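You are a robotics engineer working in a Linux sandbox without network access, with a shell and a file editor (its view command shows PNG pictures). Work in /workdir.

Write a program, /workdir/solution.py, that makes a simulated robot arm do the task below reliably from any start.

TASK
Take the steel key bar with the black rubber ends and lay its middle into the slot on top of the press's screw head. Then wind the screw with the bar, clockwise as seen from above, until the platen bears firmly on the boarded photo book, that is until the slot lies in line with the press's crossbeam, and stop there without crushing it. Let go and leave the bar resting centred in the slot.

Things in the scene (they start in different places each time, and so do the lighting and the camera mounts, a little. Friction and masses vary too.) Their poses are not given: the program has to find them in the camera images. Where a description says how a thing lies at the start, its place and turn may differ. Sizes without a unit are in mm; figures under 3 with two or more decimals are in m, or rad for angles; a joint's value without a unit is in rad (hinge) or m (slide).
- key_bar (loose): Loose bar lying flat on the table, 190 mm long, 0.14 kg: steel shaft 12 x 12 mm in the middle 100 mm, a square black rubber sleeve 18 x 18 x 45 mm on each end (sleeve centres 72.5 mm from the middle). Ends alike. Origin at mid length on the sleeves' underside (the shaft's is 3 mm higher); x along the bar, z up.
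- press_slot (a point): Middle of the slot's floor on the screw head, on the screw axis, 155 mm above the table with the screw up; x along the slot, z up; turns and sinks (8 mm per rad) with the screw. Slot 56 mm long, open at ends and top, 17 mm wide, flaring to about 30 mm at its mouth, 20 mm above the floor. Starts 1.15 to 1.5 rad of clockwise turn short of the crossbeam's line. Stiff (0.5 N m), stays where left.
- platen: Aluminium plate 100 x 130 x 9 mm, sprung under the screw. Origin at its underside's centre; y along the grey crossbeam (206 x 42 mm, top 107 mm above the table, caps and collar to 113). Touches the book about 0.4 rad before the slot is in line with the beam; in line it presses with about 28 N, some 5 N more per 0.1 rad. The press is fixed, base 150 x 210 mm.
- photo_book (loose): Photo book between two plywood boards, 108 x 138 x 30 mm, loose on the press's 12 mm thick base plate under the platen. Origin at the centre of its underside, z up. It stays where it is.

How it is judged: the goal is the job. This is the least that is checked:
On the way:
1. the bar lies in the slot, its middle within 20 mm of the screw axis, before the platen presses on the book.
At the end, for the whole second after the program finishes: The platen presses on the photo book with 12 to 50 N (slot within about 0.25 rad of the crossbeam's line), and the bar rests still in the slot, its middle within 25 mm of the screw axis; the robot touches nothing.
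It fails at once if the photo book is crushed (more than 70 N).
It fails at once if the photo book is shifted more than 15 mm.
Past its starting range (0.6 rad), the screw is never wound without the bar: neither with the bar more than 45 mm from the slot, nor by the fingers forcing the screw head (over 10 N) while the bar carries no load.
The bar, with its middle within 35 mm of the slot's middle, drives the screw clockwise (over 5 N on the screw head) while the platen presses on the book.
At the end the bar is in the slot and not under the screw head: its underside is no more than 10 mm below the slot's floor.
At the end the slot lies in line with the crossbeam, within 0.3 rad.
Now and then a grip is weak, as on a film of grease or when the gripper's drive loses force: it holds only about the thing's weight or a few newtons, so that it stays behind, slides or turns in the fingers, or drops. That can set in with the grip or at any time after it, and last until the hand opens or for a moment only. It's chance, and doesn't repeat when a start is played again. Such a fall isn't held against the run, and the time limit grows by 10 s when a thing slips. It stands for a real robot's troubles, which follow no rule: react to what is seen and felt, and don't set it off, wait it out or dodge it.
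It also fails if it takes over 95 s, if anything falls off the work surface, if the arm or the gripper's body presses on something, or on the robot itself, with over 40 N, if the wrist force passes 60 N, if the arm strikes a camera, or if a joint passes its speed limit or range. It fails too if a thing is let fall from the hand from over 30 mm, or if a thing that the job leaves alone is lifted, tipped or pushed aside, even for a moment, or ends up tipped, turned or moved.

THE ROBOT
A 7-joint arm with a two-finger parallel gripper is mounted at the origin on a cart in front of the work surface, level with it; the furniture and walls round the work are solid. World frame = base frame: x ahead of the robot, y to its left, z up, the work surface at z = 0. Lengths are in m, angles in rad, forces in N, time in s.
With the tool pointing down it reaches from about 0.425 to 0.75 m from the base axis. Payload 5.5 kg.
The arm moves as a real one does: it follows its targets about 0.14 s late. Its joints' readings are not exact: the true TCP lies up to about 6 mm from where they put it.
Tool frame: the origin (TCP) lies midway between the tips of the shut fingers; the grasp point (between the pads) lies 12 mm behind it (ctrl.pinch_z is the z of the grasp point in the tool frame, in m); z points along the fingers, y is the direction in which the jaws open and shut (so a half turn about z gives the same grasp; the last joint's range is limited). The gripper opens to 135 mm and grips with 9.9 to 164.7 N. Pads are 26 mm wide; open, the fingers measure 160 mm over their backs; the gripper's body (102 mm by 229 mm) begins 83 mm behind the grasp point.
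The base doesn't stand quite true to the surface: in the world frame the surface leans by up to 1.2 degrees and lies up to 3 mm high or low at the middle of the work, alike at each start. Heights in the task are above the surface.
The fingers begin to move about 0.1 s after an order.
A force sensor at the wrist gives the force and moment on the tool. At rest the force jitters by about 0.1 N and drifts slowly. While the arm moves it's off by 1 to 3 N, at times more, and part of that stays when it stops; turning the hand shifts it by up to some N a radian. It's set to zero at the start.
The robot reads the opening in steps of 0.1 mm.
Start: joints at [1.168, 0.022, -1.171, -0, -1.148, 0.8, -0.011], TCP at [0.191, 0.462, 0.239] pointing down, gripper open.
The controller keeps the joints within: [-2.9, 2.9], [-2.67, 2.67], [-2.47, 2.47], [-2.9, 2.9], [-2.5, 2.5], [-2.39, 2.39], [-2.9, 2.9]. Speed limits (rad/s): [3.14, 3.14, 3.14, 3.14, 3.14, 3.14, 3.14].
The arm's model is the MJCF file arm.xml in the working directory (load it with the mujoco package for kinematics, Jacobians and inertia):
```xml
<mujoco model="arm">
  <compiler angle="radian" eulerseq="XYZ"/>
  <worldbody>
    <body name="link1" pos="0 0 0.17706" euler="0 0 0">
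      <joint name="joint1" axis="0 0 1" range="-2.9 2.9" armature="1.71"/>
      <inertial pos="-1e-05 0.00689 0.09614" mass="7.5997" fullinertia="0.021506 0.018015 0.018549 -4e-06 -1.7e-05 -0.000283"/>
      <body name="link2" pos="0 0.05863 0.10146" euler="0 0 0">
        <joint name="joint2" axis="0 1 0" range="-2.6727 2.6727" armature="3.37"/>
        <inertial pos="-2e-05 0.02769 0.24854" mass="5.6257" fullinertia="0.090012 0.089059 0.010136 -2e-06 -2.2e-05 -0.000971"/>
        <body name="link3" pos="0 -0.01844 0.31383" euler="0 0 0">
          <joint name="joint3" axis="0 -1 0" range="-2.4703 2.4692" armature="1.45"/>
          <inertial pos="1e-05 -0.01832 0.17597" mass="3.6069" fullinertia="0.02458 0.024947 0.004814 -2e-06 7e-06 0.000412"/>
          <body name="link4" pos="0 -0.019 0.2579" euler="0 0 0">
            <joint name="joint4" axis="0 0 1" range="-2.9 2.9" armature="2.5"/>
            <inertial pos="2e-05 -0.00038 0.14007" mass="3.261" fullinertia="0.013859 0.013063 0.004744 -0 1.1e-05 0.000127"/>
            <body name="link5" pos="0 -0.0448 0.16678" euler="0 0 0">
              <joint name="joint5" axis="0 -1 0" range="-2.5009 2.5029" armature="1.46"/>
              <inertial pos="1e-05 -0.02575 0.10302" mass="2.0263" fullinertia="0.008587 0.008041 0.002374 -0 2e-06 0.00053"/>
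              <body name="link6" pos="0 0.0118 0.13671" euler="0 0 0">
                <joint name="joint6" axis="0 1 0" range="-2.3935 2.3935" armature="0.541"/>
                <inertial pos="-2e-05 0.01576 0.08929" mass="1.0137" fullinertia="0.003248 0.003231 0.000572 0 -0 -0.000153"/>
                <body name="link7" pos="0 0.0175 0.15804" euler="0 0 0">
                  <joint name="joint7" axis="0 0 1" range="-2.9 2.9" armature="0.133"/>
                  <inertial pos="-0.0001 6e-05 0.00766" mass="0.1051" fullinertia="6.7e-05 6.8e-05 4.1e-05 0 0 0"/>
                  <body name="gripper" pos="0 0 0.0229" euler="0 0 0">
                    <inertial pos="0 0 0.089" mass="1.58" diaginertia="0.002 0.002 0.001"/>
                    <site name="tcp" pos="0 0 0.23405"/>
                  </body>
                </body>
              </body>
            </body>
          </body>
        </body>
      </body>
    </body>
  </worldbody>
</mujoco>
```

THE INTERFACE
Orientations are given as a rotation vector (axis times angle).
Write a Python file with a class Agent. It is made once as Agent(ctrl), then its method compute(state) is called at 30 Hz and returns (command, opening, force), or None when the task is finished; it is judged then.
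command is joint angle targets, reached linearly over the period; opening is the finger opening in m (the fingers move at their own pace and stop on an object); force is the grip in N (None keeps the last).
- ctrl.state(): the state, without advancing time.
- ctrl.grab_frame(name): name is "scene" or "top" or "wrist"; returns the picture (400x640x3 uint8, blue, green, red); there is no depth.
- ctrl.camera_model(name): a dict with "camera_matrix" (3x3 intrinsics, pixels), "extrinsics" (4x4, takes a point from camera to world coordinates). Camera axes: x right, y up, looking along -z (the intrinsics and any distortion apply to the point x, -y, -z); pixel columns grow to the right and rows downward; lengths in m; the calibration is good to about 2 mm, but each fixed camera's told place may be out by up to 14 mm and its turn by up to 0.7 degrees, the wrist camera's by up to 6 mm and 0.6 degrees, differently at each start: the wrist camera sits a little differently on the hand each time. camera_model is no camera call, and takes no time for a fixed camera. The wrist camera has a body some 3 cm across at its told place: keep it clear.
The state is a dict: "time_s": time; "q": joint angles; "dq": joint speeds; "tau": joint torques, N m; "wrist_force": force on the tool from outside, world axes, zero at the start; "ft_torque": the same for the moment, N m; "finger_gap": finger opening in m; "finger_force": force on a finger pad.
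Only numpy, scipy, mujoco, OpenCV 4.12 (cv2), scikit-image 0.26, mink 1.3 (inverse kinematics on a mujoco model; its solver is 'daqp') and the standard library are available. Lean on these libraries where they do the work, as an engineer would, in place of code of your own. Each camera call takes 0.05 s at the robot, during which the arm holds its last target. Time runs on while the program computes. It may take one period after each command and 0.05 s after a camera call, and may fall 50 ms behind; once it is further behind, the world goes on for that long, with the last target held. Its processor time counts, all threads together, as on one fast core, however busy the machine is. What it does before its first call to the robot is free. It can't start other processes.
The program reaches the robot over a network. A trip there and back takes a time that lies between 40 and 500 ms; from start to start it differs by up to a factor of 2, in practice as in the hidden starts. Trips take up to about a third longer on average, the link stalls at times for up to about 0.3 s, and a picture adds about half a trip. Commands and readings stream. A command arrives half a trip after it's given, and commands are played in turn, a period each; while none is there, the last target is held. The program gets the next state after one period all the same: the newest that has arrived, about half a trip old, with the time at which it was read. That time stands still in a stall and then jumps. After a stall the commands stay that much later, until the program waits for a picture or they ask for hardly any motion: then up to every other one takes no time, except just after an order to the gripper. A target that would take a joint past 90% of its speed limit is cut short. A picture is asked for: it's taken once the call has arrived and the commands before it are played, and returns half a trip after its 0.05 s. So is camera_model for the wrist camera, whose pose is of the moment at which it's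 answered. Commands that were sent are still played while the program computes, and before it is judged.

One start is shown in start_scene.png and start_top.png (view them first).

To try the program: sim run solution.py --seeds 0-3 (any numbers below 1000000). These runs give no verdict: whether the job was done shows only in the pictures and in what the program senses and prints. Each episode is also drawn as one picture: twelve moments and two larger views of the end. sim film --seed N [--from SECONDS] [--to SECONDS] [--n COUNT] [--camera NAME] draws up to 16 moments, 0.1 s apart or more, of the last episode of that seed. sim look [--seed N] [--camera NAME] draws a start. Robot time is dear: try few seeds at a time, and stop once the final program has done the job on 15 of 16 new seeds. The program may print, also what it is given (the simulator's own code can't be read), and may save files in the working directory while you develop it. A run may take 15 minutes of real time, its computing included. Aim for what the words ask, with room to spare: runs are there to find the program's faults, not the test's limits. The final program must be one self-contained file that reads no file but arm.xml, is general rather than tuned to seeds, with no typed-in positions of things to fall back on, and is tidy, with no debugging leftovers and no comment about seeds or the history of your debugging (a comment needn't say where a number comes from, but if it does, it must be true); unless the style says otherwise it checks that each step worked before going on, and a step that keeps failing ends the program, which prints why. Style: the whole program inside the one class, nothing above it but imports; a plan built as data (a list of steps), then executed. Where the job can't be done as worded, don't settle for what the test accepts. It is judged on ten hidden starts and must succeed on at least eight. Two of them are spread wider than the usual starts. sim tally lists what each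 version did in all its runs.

View /workdir/start_scene.png

View /workdir/start_top.png

```bash
cd /workdir; ls -la; sim --help; cat arm.xml | head -5; nproc; python -V
```

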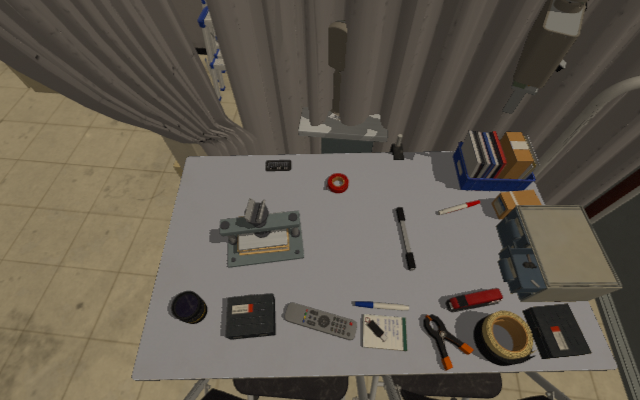

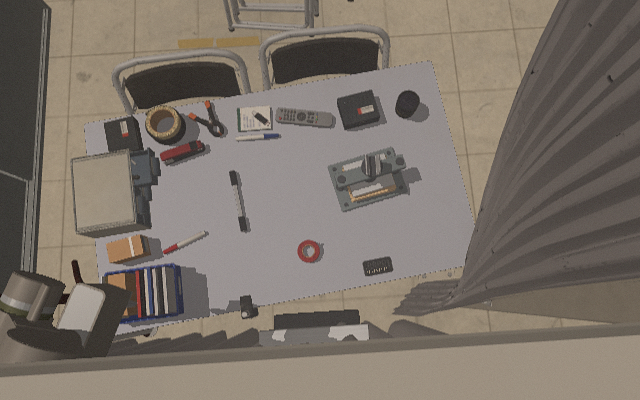

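```text
total 712
drwxr-xr-x  3 agent agent   4096 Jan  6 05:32 .
drwxr-xr-x 23 root  root    4096 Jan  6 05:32 ..
-rw-r--r--  1 agent agent   2418 Jan  1  1970 arm.xml
drwxr-xr-x  2 agent agent   4096 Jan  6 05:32 pics
-rw-r--r--  1 agent agent 303296 Jan  1  1970 start_scene.png
-rw-r--r--  1 agent agent 403631 Jan  1  1970 start_top.png
usage: sim [-h] {run,look,film,tally} ...

positional arguments:
  {run,look,film,tally}

options:
  -h, --help            show this help message and exit
<mujoco model="arm">
  <compiler angle="radian" eulerseq="XYZ"/>
  <worldbody>
    <body name="link1" pos="0 0 0.17706" euler="0 0 0">
      <joint name="joint1" axis="0 0 1" range="-2.9 2.9" armature="1.71"/>
4
Python 3.13.15
```

```bash
cd /workdir; for c in run look film tally; do sim $c --help; done; ls pics; for s in 0 1 2 3; do sim look --seed $s; done; sim look --seed 0 --camera wrist
```

```text
usage: sim run [-h] [--seeds SEEDS] [--film] program

positional arguments:
  program

options:
  -h, --help     show this help message and exit
  --seeds SEEDS
  --film
usage: sim look [-h] [--seed SEED] [--camera CAMERA]

options:
  -h, --help       show this help message and exit
  --seed SEED
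  --camera CAMERA
usage: sim film [-h] [--seed SEED] [--from START] [--to STOP] [--n N]
                [--camera CAMERA]

options:
  -h, --help       show this help message and exit
  --seed SEED
  --from START
  --to STOP
  --n N
  --camera CAMERA
usage: sim tally [-h] [program]

positional arguments:
  program

options:
  -h, --help  show this help message and exit
picture: /workdir/pics/look_1.png
picture: /workdir/pics/look_2.png
picture: /workdir/pics/look_3.png
picture: /workdir/pics/look_4.png
picture: /workdir/pics/look_5.png
```

View /workdir/pics/look_1.png

View /workdir/pics/look_2.png

View /workdir/pics/look_3.png

View /workdir/pics/look_5.png

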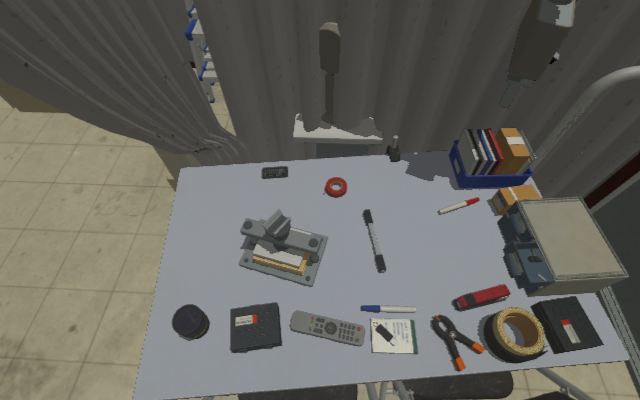

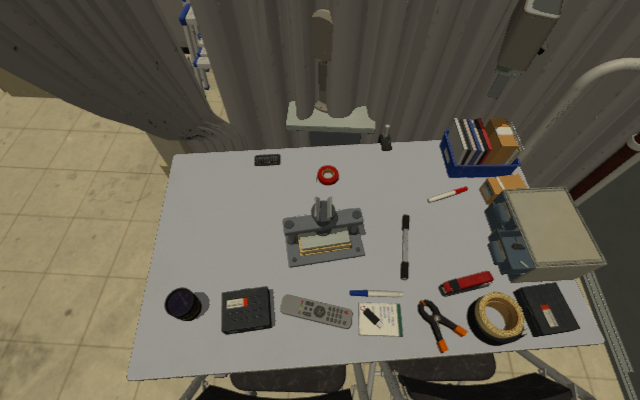

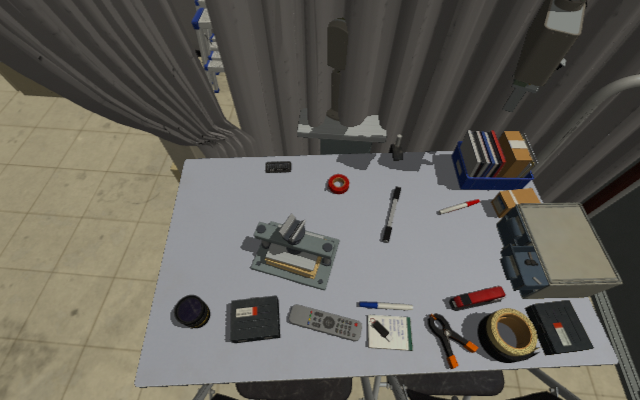

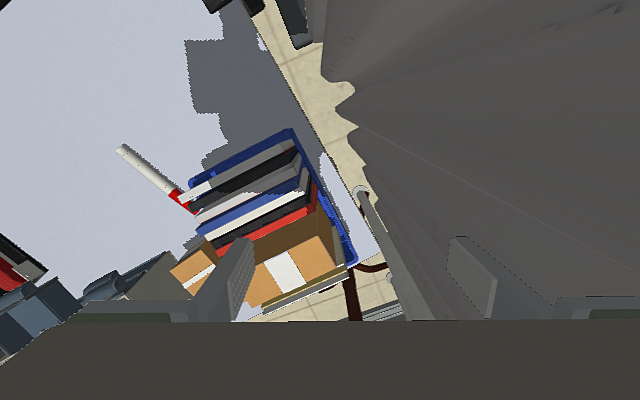

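```bash
cd /workdir; mkdir -p dev data; cat > dev/probe0.py <<'E'
import numpy as np, cv2, pickle, time
class Agent:
    def __init__(s, ctrl):
        s.c=ctrl; s.n=0
        np.set_printoptions(precision=4,suppress=True)
        print([a for a in dir(ctrl) if not a.startswith('_')], ctrl.pinch_z)
        st=ctrl.state(); print(st); s.q=np.array(st['q'])
        d={'st':st}
        for n in ('scene','top','wrist'):
            m=ctrl.camera_model(n); print(n,m, ctrl.state()['time_s'])
            d[n]=(ctrl.grab_frame(n),m); print(ctrl.state()['time_s'])
        pickle.dump(d,open('data/p0.pkl','wb'))
    def compute(s,st):
        s.n+=1; print(st['time_s'],st['finger_gap'],st['finger_force'])
        if s.n>45: return None
        return s.q,0.0,20
E
sim run dev/probe0.py --seeds 0; ls data pics
```

```bash
cd /workdir; for s in $(seq 4 27); do sim look --seed $s --camera top; done | tail -1; python - <<'E'
import cv2,numpy as np
ims=[cv2.imread(f'pics/look_{i}.png')[60:330,130:490] for i in range(6,30)]
cv2.imwrite('data/m.png',np.vstack([np.hstack(ims[i:i+6]) for i in range(0,24,6)]))
E
```

```text
seed 0: ran (5.96 s)
  peaks (forces smoothed over 0.04 s; joint_speed as a share of its limit): {'wrist_N': 0.05, 'joint_speed': 0.0}
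  printed:
    ['Unreachable', 'camera_model', 'grab_frame', 'pinch_z', 'state'] -0.0115
    {'time_s': 0.0, 'q': array([ 1.1676,  0.023 , -1.1716,  0.0001, -1.1482,  0.8002, -0.0114]), 'dq': array([-0.0022, -0.0008, -0.0019, -0.0003,  0.001 ,  0.0035,  0.0001]), 'tau': array([  0.1526, -39.7679,  39.5658,  -2.0716,   4.181 ,  -0.0628,
             0.0077]), 'wrist_force': array([0., 0., 0.]), 'ft_torque': array([-0.0039, -0.0025, -0.0059]), 'finger_force': 0.0, 'finger_gap': 0.135219}
    scene {'camera_matrix': array([[320.7932,   0.    , 318.794 ],
           [  0.    , 320.7932, 202.6667],
           [  0.    ,   0.    ,   1.    ]]), 'extrinsics': array([[-0.0487, -0.8352,  0.5478,  0.9557],
           [ 0.9987, -0.0327,  0.0389, -0.0084],
           [-0.0146,  0.549 ,  0.8357,  0.8333],
           [ 0.    ,  0.    ,  0.    ,  1.    ]])} 0.0
    0.55
    top {'camera_matrix': array([[464.6233,   0.    , 320.4855],
           [  0.    , 464.6233, 197.8942],
           [  0.    ,   0.    ,   1.    ]]), 'extrinsics': array([[-0.0104,  0.98  , -0.1987,  0.2661],
           [-0.9999, -0.0081,  0.0123,  0.0018],
           [ 0.0104,  0.1988,  0.98  ,  1.4058],
           [ 0.    ,  0.    ,  0.    ,  1.    ]])} 0.55
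    1.3417
    wrist {'camera_matrix': array([[303.4791,   0.    , 321.2976],
           [  0.    , 303.4791, 201.5296],
           [  0.    ,   0.    ,   1.    ]]), 'extrinsics': array([[-0.9246, -0.3637, -0.1131,  0.1711],
           [ 0.3809, -0.8824, -0.2763,  0.366 ],
           [ 0.0007, -0.2985,  0.9544,  0.4316],
           [ 0.    ,  0.    ,  0.    ,  1.    ]])} 1.85
    2.6167
    2.6167 0.135219 0.0
    2.65 0.135219 0.0
    2.725 0.135219 0.0
    2.7667 0.135219 0.0
    2.8 0.135219 0.0
    2.8083 0.135219 0.0
    2.8333 0.135219 0.0
    2.8667 0.135219 0.0
    2.9333 0.135219 0.0
    2.9583 0.135219 0.0
    2.9917 0.135219 0.0
    3.0083 0.135219 0.0
    3.0417 0.135219 0.0
    3.0833 0.135219 0.0
    3.1167 0.135219 0.0
    3.1583 0.135219 0.0
    3.1917 0.135219 0.0
    3.2333 0.135219 0.0
    3.2583 0.135219 0.0
    3.2833 0.133668 0.0
    3.3167 0.129579 0.0
    3.3583 0.12267000000000002 0.0
    3.3833 0.11801700000000001 0.0
    3.4167 0.11167200000000001 0.0
    3.4583 0.10335300000000001 0.0
    3.4917 0.096726 0.0
    3.5083 0.09334200000000001 0.0
    3.525 0.09009900000000001 0.0
    3.5583 0.083331 0.0
    3.6333 0.068244 0.0
    3.6667 0.061476 0.0
    3.7 0.05470800000000001 0.0
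    3.7167 0.051324 0.0
    3.75 0.044697 0.0
    3.8 0.034545000000000006 0.0
    3.8333 0.027777000000000003 0.0
    3.8583 0.022701000000000002 0.0
    3.8917 0.016074 0.0
    3.925 0.009306 0.0
    3.9583 0.004653 0.0
    3.9917 0.002256 0.0
    4.025 0.001128 0.0
    4.0583 0.000564 0.0
    4.0833 0.00042300000000000004 0.0
    4.1 0.00042300000000000004 0.0
    4.1333 0.00042300000000000004 0.0
seed 0 drawn, picture: /workdir/pics/film_1_0.png
1 run
data:
p0.pkl

pics:
film_1_0.png
look_1.png
look_2.png
look_3.png
look_4.png
look_5.png
```

```text
picture: /workdir/pics/look_29.png
```

View /workdir/data/m.png

View /workdir/pics/film_1_0.png

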